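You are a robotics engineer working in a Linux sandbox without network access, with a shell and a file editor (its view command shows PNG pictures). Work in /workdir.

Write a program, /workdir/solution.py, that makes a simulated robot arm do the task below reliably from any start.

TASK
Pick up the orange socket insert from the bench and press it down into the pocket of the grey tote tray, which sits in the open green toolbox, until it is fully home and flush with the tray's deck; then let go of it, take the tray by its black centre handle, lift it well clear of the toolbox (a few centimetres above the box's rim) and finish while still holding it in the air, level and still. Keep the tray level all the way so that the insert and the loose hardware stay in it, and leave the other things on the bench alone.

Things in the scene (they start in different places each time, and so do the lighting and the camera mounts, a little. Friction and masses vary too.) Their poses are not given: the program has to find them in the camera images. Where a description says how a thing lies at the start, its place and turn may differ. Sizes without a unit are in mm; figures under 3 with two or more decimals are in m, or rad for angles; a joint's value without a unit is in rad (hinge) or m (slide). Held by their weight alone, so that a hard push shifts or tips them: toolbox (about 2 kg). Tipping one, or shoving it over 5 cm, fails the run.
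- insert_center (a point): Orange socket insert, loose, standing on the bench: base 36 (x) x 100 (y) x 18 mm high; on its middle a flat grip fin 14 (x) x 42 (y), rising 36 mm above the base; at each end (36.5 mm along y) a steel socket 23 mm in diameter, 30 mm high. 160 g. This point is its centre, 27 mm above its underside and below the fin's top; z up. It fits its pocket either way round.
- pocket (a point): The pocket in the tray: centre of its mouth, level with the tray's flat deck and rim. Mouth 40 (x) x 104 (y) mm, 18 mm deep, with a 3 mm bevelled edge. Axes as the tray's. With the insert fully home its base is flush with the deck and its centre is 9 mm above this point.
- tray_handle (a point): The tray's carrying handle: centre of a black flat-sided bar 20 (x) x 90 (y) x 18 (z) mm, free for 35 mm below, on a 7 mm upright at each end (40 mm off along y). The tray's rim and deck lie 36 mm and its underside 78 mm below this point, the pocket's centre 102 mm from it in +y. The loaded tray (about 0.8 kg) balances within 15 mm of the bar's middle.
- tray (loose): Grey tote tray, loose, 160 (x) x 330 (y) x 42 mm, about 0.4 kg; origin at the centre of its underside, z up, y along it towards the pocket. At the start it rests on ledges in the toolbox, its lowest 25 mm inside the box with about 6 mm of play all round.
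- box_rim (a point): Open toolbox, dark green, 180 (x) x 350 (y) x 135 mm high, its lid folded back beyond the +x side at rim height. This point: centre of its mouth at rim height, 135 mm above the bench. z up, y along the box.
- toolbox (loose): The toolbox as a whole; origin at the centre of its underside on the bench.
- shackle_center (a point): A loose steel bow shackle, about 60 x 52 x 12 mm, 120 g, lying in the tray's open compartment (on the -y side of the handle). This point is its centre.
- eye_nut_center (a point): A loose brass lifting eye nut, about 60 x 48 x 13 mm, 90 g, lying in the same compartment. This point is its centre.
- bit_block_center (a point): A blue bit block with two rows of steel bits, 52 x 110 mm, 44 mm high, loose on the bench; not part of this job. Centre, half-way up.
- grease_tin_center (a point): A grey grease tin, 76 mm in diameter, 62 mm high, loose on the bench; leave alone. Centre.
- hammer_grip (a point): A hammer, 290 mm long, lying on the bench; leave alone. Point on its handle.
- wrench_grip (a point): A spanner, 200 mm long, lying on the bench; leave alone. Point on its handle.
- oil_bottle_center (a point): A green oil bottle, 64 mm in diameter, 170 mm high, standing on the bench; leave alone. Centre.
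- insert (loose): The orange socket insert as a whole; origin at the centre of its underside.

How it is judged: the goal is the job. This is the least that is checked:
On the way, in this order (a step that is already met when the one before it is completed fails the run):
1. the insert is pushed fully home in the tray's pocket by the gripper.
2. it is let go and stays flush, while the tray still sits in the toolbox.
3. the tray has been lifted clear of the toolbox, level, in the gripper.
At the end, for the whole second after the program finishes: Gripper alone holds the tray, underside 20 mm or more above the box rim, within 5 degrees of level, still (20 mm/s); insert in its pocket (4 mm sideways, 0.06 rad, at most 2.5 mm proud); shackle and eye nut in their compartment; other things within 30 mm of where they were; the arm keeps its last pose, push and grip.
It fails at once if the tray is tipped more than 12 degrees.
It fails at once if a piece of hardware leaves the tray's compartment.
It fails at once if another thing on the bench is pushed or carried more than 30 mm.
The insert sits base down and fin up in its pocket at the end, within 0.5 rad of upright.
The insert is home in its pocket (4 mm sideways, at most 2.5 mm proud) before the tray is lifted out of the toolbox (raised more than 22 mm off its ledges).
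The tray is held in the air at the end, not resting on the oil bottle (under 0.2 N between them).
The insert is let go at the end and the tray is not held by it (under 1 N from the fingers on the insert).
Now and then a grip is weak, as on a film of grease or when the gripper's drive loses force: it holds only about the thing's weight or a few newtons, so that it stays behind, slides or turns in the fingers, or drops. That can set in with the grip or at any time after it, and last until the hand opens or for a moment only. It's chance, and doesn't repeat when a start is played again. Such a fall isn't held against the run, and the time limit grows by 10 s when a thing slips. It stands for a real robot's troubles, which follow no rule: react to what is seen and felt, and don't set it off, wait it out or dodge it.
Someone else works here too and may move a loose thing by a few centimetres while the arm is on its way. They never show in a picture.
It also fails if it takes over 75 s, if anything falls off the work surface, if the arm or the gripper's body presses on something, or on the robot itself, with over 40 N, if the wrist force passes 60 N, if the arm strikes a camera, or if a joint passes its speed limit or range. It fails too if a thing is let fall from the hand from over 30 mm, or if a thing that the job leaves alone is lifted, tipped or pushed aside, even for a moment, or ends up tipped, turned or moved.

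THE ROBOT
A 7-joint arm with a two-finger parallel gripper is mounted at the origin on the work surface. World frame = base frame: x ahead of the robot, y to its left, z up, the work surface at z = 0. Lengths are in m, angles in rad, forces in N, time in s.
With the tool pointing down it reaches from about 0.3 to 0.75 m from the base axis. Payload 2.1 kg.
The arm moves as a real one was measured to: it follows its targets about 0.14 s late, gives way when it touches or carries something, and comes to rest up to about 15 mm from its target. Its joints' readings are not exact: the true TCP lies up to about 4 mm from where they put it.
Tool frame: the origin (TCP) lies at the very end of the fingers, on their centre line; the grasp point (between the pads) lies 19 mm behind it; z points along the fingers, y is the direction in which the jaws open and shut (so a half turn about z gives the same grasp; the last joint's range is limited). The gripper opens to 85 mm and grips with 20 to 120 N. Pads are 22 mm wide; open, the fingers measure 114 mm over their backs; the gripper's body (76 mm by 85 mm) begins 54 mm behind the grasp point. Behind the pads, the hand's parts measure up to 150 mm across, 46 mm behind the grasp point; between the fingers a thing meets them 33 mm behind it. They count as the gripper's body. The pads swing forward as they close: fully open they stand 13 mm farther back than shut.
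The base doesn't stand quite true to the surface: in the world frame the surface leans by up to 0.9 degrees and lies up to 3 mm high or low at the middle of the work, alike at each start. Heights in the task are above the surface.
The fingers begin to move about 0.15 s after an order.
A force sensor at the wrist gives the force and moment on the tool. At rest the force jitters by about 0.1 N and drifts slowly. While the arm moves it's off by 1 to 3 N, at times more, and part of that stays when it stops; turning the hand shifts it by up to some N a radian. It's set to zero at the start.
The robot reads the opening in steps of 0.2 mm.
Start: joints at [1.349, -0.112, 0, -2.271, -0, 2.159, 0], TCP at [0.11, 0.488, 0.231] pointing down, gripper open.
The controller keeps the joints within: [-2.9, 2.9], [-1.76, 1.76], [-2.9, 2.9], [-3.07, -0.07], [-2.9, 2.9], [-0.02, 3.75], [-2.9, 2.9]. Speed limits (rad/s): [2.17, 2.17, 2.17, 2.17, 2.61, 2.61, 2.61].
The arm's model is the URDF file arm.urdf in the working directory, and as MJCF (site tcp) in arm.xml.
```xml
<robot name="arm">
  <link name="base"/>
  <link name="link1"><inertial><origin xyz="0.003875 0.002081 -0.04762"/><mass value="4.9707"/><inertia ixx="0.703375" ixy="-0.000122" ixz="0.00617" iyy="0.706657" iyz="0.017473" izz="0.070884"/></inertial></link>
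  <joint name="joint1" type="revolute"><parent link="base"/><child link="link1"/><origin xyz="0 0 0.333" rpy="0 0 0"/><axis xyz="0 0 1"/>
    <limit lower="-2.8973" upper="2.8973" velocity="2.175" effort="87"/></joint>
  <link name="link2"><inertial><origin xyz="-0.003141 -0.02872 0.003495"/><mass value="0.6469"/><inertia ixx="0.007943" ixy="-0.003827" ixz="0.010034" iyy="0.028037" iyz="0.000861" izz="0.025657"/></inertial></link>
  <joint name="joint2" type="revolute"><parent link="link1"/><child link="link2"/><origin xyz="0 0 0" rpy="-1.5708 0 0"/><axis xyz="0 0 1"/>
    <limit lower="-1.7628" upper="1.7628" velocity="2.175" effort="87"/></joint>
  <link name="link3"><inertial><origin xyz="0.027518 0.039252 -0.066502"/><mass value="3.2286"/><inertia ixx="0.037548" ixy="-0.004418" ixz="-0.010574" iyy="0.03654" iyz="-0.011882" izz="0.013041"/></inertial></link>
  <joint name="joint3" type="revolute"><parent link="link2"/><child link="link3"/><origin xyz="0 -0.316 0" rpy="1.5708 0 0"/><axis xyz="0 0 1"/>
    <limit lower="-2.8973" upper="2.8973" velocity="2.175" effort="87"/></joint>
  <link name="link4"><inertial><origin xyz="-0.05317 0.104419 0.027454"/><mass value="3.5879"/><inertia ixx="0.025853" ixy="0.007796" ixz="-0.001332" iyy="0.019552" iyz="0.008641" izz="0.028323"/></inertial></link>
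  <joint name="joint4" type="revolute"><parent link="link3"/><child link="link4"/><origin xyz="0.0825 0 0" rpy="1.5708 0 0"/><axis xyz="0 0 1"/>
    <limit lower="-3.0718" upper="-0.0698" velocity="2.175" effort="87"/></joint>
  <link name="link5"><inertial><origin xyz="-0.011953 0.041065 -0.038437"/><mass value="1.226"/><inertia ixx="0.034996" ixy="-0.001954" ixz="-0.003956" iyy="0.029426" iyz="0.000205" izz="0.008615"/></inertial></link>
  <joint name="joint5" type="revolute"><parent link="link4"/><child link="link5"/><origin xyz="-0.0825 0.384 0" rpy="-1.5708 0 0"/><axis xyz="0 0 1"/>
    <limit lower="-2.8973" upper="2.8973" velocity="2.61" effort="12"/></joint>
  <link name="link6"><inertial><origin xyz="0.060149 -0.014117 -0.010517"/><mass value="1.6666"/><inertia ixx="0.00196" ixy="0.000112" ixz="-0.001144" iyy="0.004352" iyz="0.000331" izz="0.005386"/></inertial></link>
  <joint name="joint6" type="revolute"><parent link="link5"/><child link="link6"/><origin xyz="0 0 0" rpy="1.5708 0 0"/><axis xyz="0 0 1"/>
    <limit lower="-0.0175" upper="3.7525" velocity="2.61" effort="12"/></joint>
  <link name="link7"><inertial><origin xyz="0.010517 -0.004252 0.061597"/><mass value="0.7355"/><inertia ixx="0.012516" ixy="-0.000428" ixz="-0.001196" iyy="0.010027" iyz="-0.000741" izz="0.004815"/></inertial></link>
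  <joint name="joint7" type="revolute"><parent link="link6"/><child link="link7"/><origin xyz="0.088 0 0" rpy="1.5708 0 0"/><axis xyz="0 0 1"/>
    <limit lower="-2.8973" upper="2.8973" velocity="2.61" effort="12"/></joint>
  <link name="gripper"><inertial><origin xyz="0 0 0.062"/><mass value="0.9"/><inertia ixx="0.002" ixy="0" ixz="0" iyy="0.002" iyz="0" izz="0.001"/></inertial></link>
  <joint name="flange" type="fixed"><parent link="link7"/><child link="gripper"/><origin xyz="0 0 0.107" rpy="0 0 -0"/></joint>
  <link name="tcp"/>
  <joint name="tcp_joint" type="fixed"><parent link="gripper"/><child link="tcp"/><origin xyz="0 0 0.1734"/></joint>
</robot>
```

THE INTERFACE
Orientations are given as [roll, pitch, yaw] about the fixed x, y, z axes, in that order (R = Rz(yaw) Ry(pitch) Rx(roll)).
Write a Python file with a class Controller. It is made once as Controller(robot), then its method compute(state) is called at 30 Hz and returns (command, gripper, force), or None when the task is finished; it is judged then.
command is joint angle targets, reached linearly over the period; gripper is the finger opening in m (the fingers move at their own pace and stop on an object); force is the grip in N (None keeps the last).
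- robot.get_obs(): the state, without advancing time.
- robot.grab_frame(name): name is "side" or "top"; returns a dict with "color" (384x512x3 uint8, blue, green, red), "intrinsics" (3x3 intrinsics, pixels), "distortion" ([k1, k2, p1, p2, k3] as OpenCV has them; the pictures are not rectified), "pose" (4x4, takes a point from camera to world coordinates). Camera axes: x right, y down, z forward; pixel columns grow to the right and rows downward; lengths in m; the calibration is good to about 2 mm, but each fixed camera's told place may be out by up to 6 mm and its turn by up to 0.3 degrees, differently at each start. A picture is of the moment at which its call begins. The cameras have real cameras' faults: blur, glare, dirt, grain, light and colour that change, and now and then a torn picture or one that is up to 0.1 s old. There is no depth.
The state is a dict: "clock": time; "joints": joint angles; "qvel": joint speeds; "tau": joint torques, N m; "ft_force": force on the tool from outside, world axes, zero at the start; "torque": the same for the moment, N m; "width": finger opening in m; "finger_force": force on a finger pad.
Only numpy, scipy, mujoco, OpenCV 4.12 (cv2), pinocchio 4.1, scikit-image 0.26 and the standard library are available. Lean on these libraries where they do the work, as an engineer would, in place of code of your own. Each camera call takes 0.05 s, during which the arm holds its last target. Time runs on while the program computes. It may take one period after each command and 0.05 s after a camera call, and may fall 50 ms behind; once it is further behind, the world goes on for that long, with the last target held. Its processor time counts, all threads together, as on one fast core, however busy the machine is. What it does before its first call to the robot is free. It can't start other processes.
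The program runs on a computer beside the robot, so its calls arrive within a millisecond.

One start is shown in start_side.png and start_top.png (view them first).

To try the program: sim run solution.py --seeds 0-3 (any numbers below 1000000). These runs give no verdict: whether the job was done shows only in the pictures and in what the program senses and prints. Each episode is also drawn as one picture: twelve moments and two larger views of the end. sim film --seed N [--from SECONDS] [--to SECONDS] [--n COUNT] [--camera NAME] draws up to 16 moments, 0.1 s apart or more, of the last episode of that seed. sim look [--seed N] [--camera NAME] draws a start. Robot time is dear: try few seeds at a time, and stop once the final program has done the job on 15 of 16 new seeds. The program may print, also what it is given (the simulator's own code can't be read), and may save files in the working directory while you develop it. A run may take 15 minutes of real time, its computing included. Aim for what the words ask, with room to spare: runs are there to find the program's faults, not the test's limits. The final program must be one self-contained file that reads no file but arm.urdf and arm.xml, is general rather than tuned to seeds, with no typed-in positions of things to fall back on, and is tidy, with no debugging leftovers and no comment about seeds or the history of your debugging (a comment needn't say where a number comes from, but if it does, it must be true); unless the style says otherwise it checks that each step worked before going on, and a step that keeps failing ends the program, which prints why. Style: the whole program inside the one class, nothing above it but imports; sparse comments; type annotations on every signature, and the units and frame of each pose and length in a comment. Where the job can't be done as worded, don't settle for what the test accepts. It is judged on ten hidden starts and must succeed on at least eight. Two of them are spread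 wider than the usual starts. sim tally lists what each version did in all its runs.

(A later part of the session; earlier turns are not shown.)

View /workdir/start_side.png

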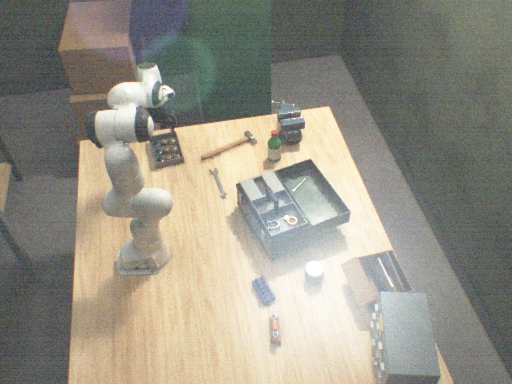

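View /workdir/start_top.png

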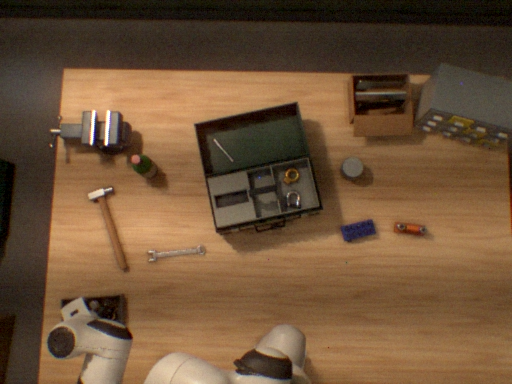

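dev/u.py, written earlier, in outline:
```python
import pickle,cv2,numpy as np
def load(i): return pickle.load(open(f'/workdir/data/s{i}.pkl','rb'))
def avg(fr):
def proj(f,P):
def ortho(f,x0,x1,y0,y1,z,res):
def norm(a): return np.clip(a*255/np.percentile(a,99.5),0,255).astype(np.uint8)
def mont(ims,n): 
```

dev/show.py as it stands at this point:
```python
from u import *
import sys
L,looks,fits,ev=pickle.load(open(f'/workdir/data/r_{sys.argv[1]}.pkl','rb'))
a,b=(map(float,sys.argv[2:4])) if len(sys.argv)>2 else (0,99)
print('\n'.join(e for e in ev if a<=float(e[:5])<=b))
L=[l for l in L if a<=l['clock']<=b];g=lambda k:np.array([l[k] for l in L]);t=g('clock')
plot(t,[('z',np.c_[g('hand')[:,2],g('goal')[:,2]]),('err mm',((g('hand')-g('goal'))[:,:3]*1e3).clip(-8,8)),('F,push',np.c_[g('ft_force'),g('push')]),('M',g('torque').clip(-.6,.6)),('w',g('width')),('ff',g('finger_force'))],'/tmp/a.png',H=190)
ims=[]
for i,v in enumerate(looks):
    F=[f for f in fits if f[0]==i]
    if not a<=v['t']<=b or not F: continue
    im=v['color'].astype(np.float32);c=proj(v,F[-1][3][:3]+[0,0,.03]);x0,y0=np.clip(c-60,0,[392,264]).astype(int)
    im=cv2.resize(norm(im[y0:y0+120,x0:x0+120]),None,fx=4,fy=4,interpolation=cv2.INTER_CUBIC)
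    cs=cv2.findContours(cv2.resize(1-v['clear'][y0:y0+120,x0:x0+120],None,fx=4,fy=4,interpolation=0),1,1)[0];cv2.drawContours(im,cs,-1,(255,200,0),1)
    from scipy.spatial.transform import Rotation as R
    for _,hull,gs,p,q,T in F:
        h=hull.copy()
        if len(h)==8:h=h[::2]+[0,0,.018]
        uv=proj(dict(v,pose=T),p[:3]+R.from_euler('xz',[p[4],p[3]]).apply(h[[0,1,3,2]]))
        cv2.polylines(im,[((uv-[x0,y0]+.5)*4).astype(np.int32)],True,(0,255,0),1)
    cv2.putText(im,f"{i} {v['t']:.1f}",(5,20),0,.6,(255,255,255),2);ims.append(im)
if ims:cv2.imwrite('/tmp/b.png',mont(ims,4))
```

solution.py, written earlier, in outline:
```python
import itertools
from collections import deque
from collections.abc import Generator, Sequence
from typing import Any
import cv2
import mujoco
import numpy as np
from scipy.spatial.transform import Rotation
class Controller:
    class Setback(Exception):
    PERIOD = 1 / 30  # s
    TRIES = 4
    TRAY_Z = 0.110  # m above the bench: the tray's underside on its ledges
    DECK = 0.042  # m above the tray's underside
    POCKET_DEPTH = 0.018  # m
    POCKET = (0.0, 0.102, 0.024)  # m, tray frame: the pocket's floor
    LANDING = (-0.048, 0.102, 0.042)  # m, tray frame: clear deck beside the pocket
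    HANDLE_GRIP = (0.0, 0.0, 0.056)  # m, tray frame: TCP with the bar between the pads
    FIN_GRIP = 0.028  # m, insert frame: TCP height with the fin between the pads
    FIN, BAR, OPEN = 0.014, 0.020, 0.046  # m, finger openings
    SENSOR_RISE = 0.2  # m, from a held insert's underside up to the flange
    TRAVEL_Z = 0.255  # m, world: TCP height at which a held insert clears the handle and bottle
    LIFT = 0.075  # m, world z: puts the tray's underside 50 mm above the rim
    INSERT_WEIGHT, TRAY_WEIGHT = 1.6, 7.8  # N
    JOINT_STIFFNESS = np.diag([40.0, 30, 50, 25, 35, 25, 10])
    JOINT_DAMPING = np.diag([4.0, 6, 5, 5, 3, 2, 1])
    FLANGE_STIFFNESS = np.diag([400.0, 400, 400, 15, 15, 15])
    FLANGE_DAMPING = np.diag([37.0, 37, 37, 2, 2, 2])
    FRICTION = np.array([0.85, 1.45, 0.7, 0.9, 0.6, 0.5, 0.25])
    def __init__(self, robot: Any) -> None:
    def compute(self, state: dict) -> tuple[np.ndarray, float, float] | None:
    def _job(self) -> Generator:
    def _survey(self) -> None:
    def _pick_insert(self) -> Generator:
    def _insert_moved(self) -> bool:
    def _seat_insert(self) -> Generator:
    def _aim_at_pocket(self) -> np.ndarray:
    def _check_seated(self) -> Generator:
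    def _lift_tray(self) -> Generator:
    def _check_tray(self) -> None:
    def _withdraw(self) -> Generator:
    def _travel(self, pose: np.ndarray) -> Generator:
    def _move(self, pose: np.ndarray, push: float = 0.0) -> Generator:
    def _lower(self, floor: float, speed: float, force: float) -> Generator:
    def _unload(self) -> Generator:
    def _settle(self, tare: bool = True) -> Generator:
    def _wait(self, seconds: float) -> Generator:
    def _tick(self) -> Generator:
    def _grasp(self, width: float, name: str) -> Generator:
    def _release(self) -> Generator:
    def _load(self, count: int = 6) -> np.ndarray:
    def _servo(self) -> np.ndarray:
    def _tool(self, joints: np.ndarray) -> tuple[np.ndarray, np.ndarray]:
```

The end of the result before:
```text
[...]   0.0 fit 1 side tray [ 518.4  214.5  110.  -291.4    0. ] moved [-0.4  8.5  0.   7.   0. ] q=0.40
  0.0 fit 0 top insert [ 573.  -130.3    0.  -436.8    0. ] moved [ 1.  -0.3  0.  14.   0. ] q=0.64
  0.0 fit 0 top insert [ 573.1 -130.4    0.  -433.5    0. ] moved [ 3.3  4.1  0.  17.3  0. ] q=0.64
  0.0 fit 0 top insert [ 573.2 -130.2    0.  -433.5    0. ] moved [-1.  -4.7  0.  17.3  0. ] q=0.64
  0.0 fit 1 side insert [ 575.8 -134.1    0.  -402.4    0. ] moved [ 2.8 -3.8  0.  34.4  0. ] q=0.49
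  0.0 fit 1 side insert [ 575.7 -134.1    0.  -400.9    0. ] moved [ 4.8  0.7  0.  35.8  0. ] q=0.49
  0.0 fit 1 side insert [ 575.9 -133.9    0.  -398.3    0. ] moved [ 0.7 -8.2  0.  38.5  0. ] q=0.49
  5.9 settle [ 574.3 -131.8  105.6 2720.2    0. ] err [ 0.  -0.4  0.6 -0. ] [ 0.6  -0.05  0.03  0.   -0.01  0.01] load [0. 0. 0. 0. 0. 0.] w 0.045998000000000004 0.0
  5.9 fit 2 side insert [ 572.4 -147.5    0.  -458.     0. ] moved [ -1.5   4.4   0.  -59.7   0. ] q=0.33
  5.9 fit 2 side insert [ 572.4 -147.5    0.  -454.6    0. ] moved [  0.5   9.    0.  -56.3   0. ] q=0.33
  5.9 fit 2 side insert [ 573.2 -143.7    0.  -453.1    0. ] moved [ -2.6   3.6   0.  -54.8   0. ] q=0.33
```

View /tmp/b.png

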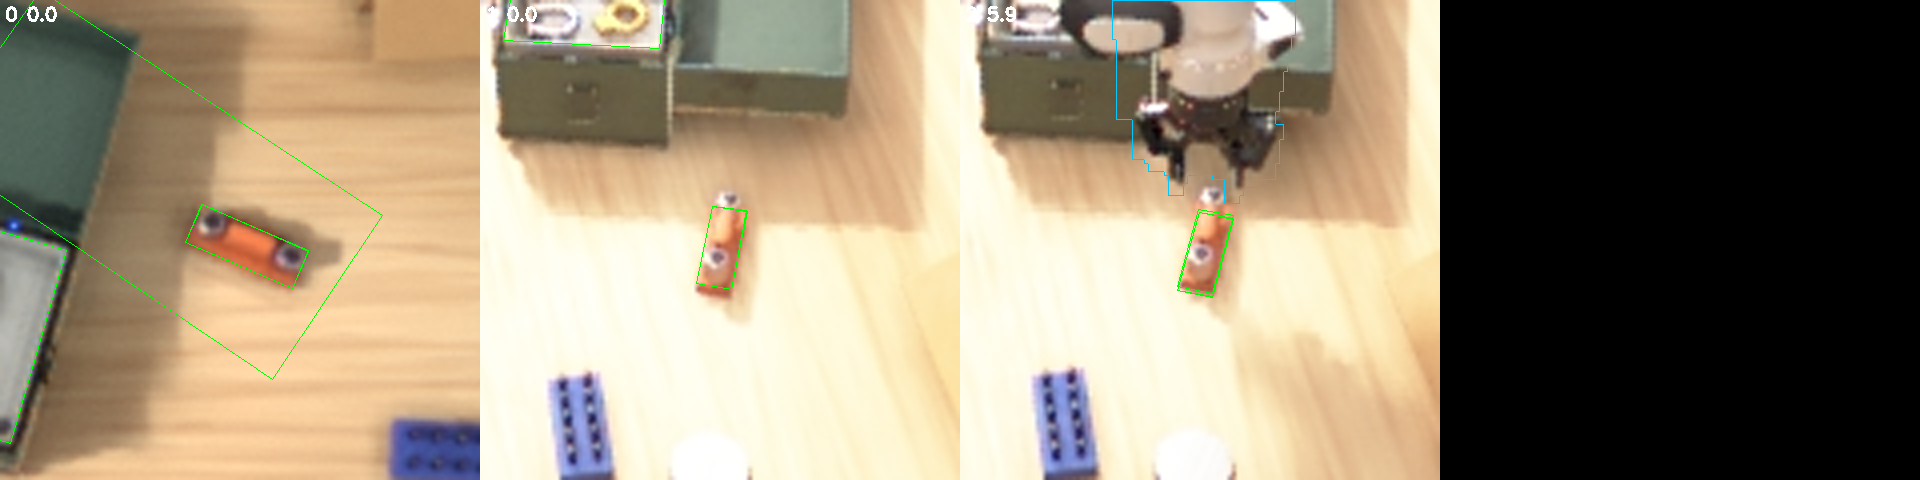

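```bash
cd /workdir/dev; cat > z.py <<'E'
from u import *
import sys,os,glob
os.chdir('/workdir');sys.path.insert(0,'/workdir')
from solution import Controller
class R:
    def get_obs(s):return load(0)['st']
c=Controller(R());ims=[]
for h in sys.argv[1:]:
  L,looks,fits,ev=pickle.load(open(f'/workdir/data/r_{h}.pkl','rb'))
  for z in (.152,.134):
    F=[f for f in fits if np.abs(f[1]).max()<.1 and abs(f[3][2]-z)<.001][:3]
    if not F: continue
    i,hull,g,p,q,T=max(F,key=lambda f:f[4]);v=dict(looks[i],pose=T);im=v['color'].astype(np.float32)
    x0,y0=(proj(v,p[:3]+[0,0,.02])-16).astype(int);S=14
    im=cv2.resize(norm(im[y0:y0+32,x0:x0+32]),None,fx=S,fy=S,interpolation=cv2.INTER_CUBIC)
    cs=cv2.findContours(cv2.resize(1-v['clear'][y0:y0+32,x0:x0+32],None,fx=S,fy=S,interpolation=0),1,1)[0];cv2.drawContours(im,cs,-1,(255,200,0),1)
    e=c._local(p,T[:3,3])
    for l,n,co,no,a in c.insert_model['free' if z>.14 else 'sunk']:
        if no@(e-co[0])>0 and not n.startswith('socket '): cv2.polylines(im,[((proj(v,c._world(p,co))-[x0,y0]+.5)*S).astype(np.int32)],True,(0,255,0),1)
    ims.append(im)
cv2.imwrite('/tmp/b.png',mont(ims,4))
E
python z.py 53a06f cda8c1 2d3edb bbf382 438618
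```

View /tmp/b.png

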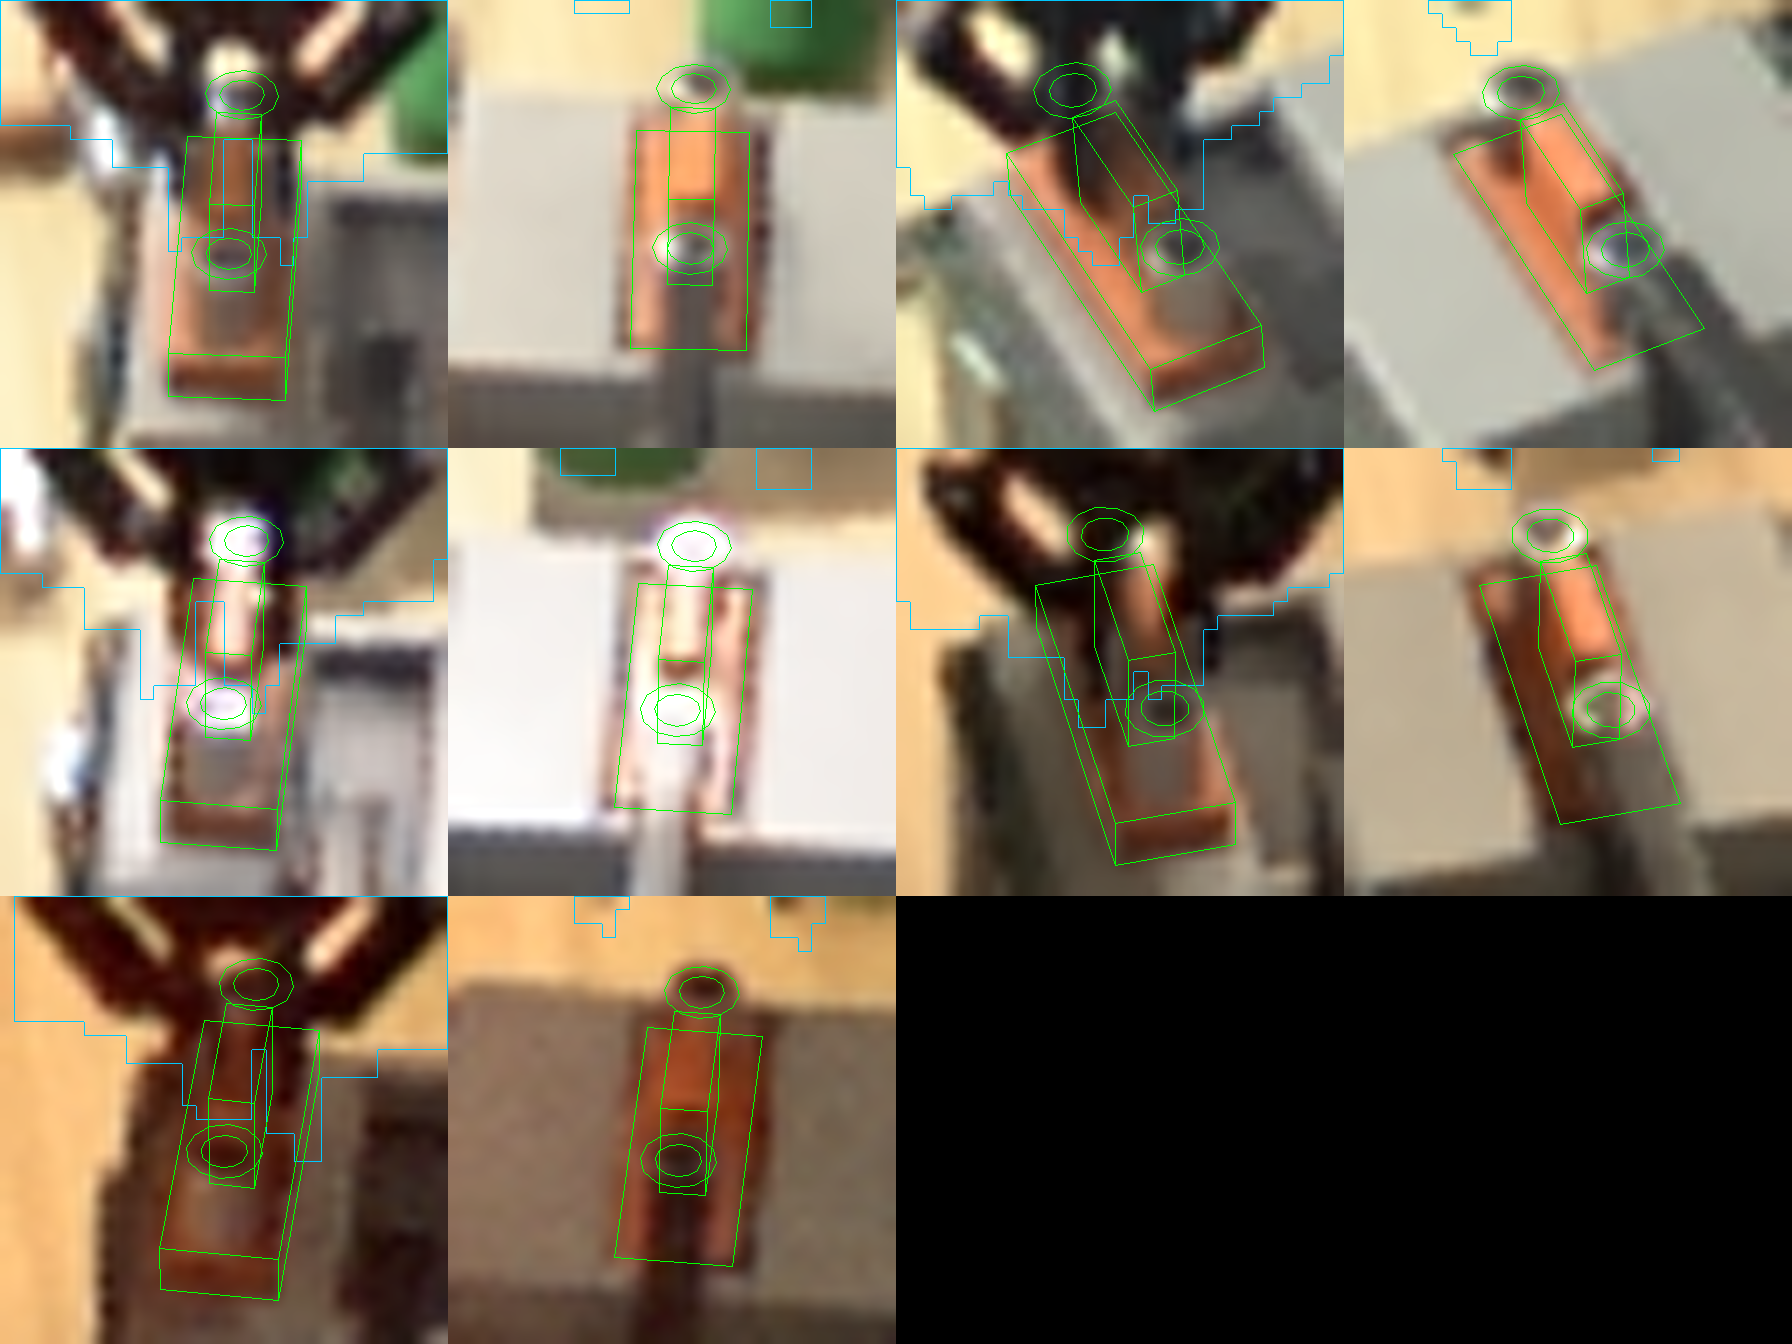

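```bash
cd /workdir/dev; cat > bias.py <<'E'
from u import *
import sys,os,glob
os.chdir('/workdir');sys.path.insert(0,'/workdir')
from solution import Controller
class R:
    def get_obs(s):return load(0)['st']
c=Controller(R());cases={0:[],.152:[],.134:[],'top':[]}
for f in sorted(glob.glob('data/r_*.pkl')):
  L,looks,fits,ev=pickle.load(open(f,'rb'))
  for z in cases:
    F=[f for f in fits if np.abs(f[1]).max()<.1 and ((z=='top' and f[0]==0) or (z!='top' and f[0]>0 and abs(f[3][2]-z)<.001))][:3]
    if not F: continue
    i,hull,g,p,q,T=max(F,key=lambda f:f[4]);v=dict(looks[i],pose=T);v['color']=v['color'].astype(np.float32)
    tr=[f for f in fits if f[0]<=i and np.abs(f[1]).max()>.1 and f[4]>.25][-1][3]
    cases[z].append((v,p,tr))
def model(sh=48,br=7,fh=54,bh=18):
    up=c._block(9,'fin',(-7,7),(-21,21),(bh,fh));a=np.arange(12)*np.pi/6;ci=np.c_[np.cos(a),np.sin(a)]
    for y in(-36.5,36.5):up+=c._prism(9,'socket',11.5*ci+(0,y),(bh,sh))+c._prism(9,'bore',br*ci+(0,y),(sh,sh))
    return dict(c.insert_model,free=c._block(8,'base',(-18,18),(-50,50),(0,bh))+up,sunk=c._block(8,'base',(-18,18),(-50,50),(bh,bh))+up)
for kw in ({},{'sh':45},{'sh':51},{'br':5.5},{'br':8.5},{'fh':51},{'fh':57}):
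    c.insert_model=model(**kw);o=[]
    for z,cs in cases.items():
        r=[]
        for v,p,tr in cs:
            c.tray=tr;p2,q=c._fit_insert(v,p);r.append((q,(p2-p)[1]*1e3))
        o.append(np.mean(r,0).round(3))
    print(kw,*o)
c.insert_model=model()
for v,p,tr in cases[0]:
    v=dict(v,clear=v['clear'].copy());cv2.fillConvexPoly(v['clear'],c._outline(v,c._world(p,c._corners((-60,60),(-5,60),(25,90)))),0)
    print('near only',((c._fit_insert(v,p)[0]-p)*1e3).round(1))
E
OMP_NUM_THREADS=1 python bias.py; python show.py 438618 16.5 27 | grep -v fit
```

View /tmp/a.png

```text
{} [ 0.616 -0.073] [0.638 0.032] [0.656 0.047] [ 0.661 -0.014]
{'sh': 45} [0.614 0.642] [0.639 0.573] [0.647 0.601] [ 0.654 -0.288]
{'sh': 51} [ 0.604 -0.997] [ 0.637 -0.373] [ 0.655 -0.889] [0.662 0.205]
{'br': 5.5} [ 0.616 -0.022] [ 0.637 -0.006] [0.655 0.284] [ 0.659 -0.003]
{'br': 8.5} [ 0.614 -0.057] [0.64 0.05] [0.655 0.076] [ 0.661 -0.007]
{'fh': 51} [0.615 0.264] [ 0.639 -0.013] [0.659 1.164] [ 0.662 -0.169]
{'fh': 57} [ 0.607 -0.28 ] [ 0.639 -0.01 ] [ 0.645 -0.524] [ 0.658 -0.066]
near only [ 0.1  0.1  0.  -3.5  0. ]
near only [ 0.   0.3  0.  -0.6  0. ]
near only [ 0.1  0.4  0.  -4.7  0. ]
near only [  3.5  -1.1   0.  -68.4   0. ]
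near only [-0.   0.7  0.   1.   0. ]
near only [-0.1  0.6  0.  12.9  0. ]
 16.8 settle [ 515.8  186.7  207.8 -261.4    0. ] err [ 0.7  0.3 -0.2 -3.5] [ 4.8   3.1  -1.31  0.26 -0.1  -0.07] load [0. 0. 0. 0. 0. 0.] w 0.012862 60.5
 17.9 lower [0.162 0.025 4.   ] True [ 515.4  186.6  183.3 -258.8    0. ] [-1.34 -0.65  6.8  -0.32  0.55 -0.02] push 0.0
 21.0 settle [ 566.2  167.7  190.1 -254.8    0. ] err [ 0.8 -0.2 -0.2  1.4] [ 4.76  3.23 -1.34  0.27 -0.12 -0.06] load [0. 0. 0. 0. 0. 0.] w 0.012862 60.5
 21.8 lower [0.143 0.02  8.   ] True [ 564.4  167.7  182.2 -253.9    0. ] [ 0.08  0.66  8.11 -0.17  0.11 -0.02] push -7.5
 23.6 settle [ 566.2  173.3  190.4 -253.6    0. ] err [-0.5  0.5  0.1  2.6] [ 4.71  3.09 -1.27  0.26 -0.11 -0.07] load [0. 0. 0. 0. 0. 0.] w 0.012862 60.5
 25.3 lower [0.143 0.02  8.   ] True [ 566.9  173.   164.7 -255.8    0. ] [-0.09  0.69  8.3   0.    0.23 -0.02] push -7.5
 25.8 lower [ 0.143  0.02  22.   ] True [ 566.7  172.9  164.1 -255.9    0. ] [-0.53 -0.34 25.84 -0.2   0.59 -0.  ] push -20.8
```

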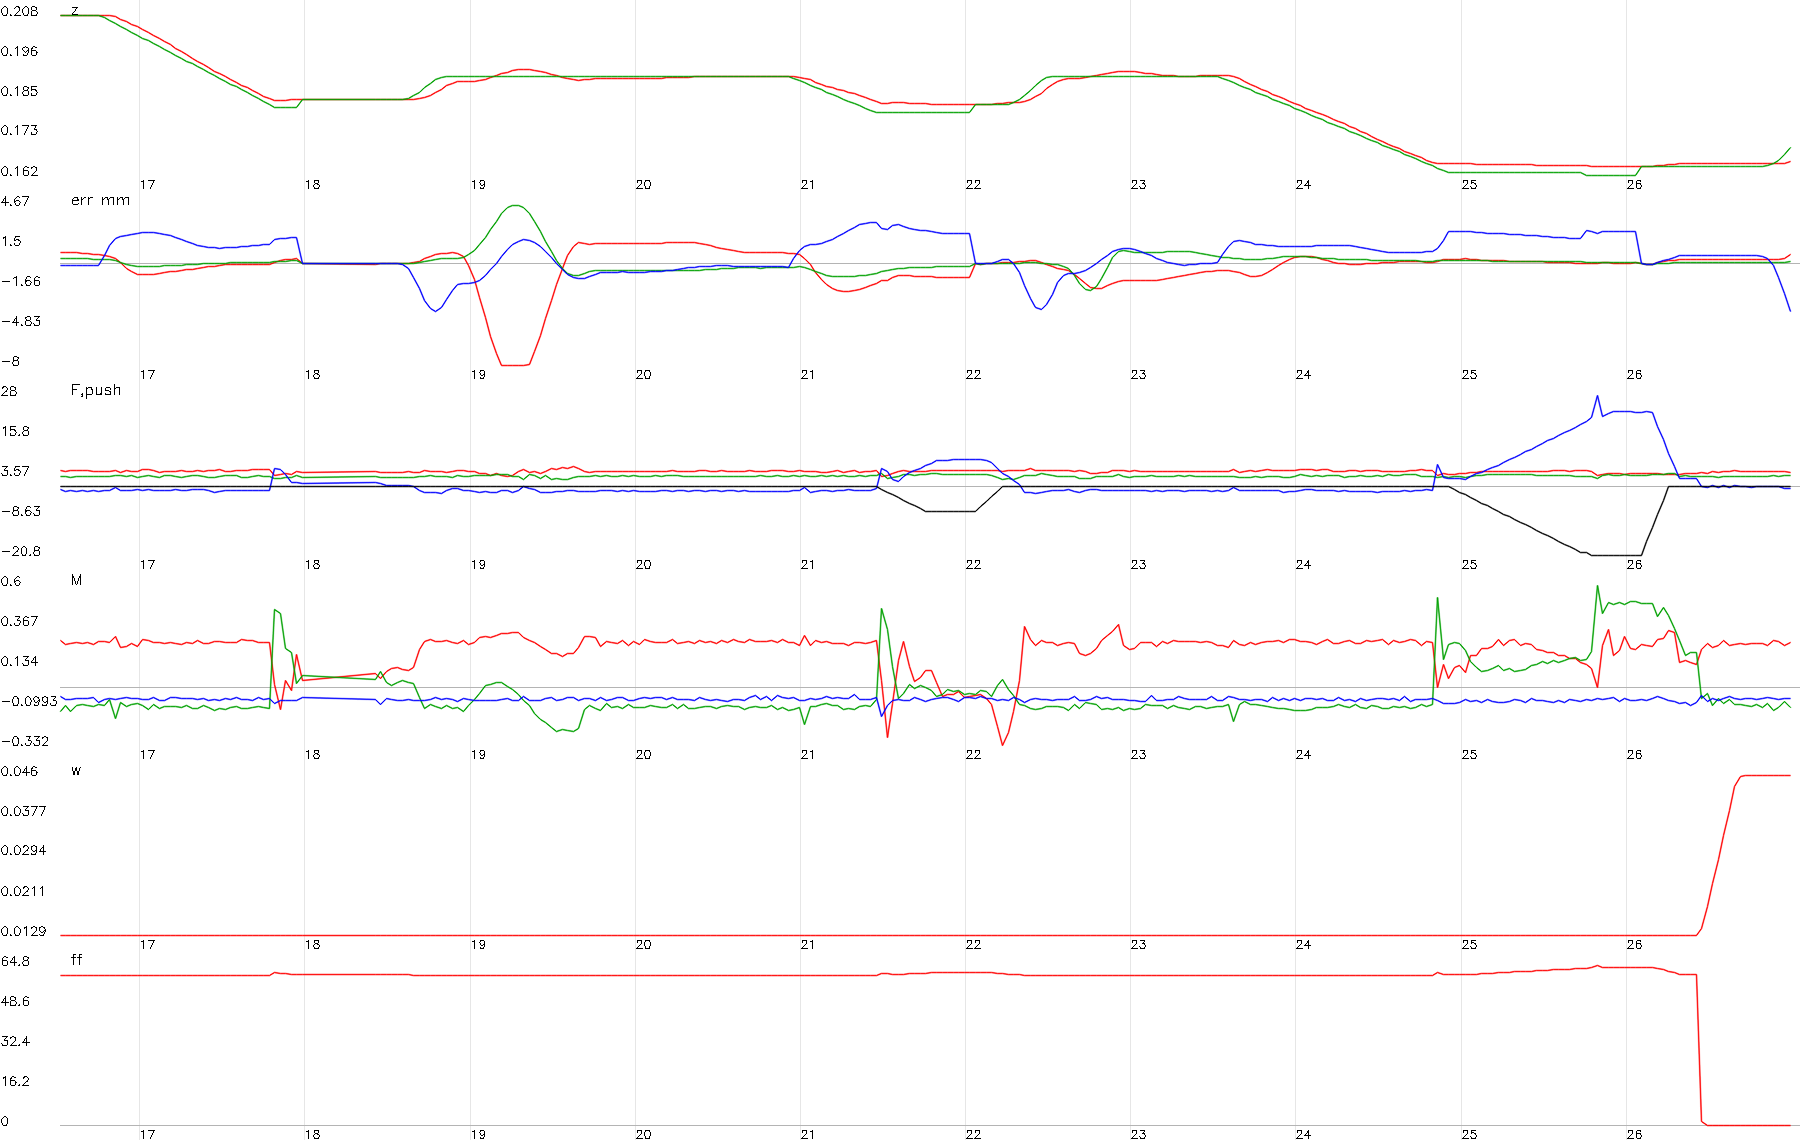

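```bash
cd /workdir/dev; cat > fr.py <<'E'
from u import *
import mujoco,glob,sys,os
m=mujoco.MjModel.from_xml_path('../arm.xml');d=mujoco.MjData(m)
os.chdir('/workdir');sys.path.insert(0,'/workdir')
from solution import Controller
class R:
    def get_obs(s):return load(0)['st']
c=Controller(R())
for f in sorted(glob.glob('data/r_*.pkl')):
    L,looks,fits,ev=pickle.load(open(f,'rb'));L=[l for l in L if l['finger_force']<1];g=lambda k:np.array([l[k] for l in L]);t=g('clock');q,v,tau=g('joints'),g('qvel'),g('tau');a=np.gradient(v,t,axis=0);Y=[];Jz=[]
    for i in range(len(t)):
        d.qpos[:]=q[i];d.qvel[:]=v[i];d.qacc[:]=a[i];mujoco.mj_inverse(m,d);Y.append(tau[i]-d.qfrc_inverse);J=np.zeros((3,7));mujoco.mj_jacBody(m,d,J,None,8);Jz.append(J[2])
    Y=np.array(Y);Jz=np.array(Jz);o=[]
    for j in (0,1,3,5,6):
        k=np.abs(v[:,j])>.015;o.append(np.linalg.lstsq(np.c_[np.sign(v[k,j]),v[k,j],Jz[k,j] if j in(1,3) else v[k,j]*0+1],Y[k,j],rcond=None)[0].round(2))
    print(f[7:13],*o)
    o=[]
    for i,vw in enumerate(looks):
        F=[x for x in fits if x[0]==i and np.abs(x[1]).max()>.1 and x[3][2]==.11]
        if not F or i>7: continue
        _,hull,gs,p,qq,T=max(F,key=lambda x:x[4]);vw=dict(vw,pose=T,color=vw['color'].astype(np.float32));M=c.tray_model
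        p2,q2=c._fit(vw,M['box']+M['tray'],c._corners((-80,80),(30,165),(42,)),p,[],(0,1),1);o.append(f"{i}:{((p2-p)*1e3)[:2].round(1)}")
    print('    deck only',*o)
E
OMP_NUM_THREADS=1 python fr.py
```

```text
2d3edb [ 0.84 -0.44 -0.1 ] [ 1.49 -0.02  2.3 ] [ 0.85 -0.18  1.9 ] [ 0.5  -0.01  0.13] [ 0.39 -0.13 -0.01]
    deck only 0:[-0.1  0.7] 1:[0.  0.5] 4:[-0.1  0.4] 5:[0.1 0.9] 6:[-0.1  0.3] 7:[-0.1  0.4]
438618 [ 0.48 -0.47 -0.48] [ 1.51 -0.19  2.35] [ 0.86 -0.24  1.89] [ 0.5  -0.02  0.13] [ 0.39 -0.11 -0.01]
    deck only 0:[ 0.2 -0.7] 1:[0.3 1.4] 3:[0.3 0.8] 4:[0.2 1.7] 5:[0.3 1.4] 6:[0.1 2. ]
53a06f [ 0.47 -0.53 -0.47] [ 1.5  -0.13  2.3 ] [ 0.84 -0.1   1.89] [0.49 0.05 0.13] [ 0.4  -0.11 -0.01]
    deck only 0:[0.  0.4] 1:[0.3 1. ] 3:[0.5 1.3] 4:[1.1 2.2] 5:[0.6 1.8] 6:[0.5 0.8]
a4cf44 [ 0.86 -0.35 -0.01] [ 1.47 -0.22  2.2 ] [ 0.86 -0.2   1.73] [ 0.5  -0.02  0.03] [ 0.39 -0.01  0.  ]
    deck only 0:[-0.2  0.2] 1:[0.  1.3] 3:[-0.1  0.2] 4:[0.1 1.4] 6:[-0.2  0.3] 7:[0.1 1.4]
bbf382 [ 0.86 -0.47 -0.13] [ 1.5  -0.32  2.14] [ 0.86 -0.13  1.67] [0.48 0.03 0.03] [ 0.39 -0.    0.  ]
    deck only 0:[-0.1  0.2] 1:[-0.1 -0.7] 4:[ 0.  -0.8] 5:[ 0.1 -1.3] 6:[-0.2 -0.6] 7:[-0.1 -0.5]
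cda8c1 [ 0.49 -0.48 -0.49] [ 1.49 -0.12  2.35] [ 0.86 -0.28  1.9 ] [ 0.5  -0.02  0.13] [ 0.39 -0.1  -0.01]
    deck only 0:[-0.2 -0.4] 1:[-0.5  0.2] 3:[-0.7  0.2] 4:[-0.4  0.6] 5:[-0.3  0.2] 6:[-0.6  0.2]
```

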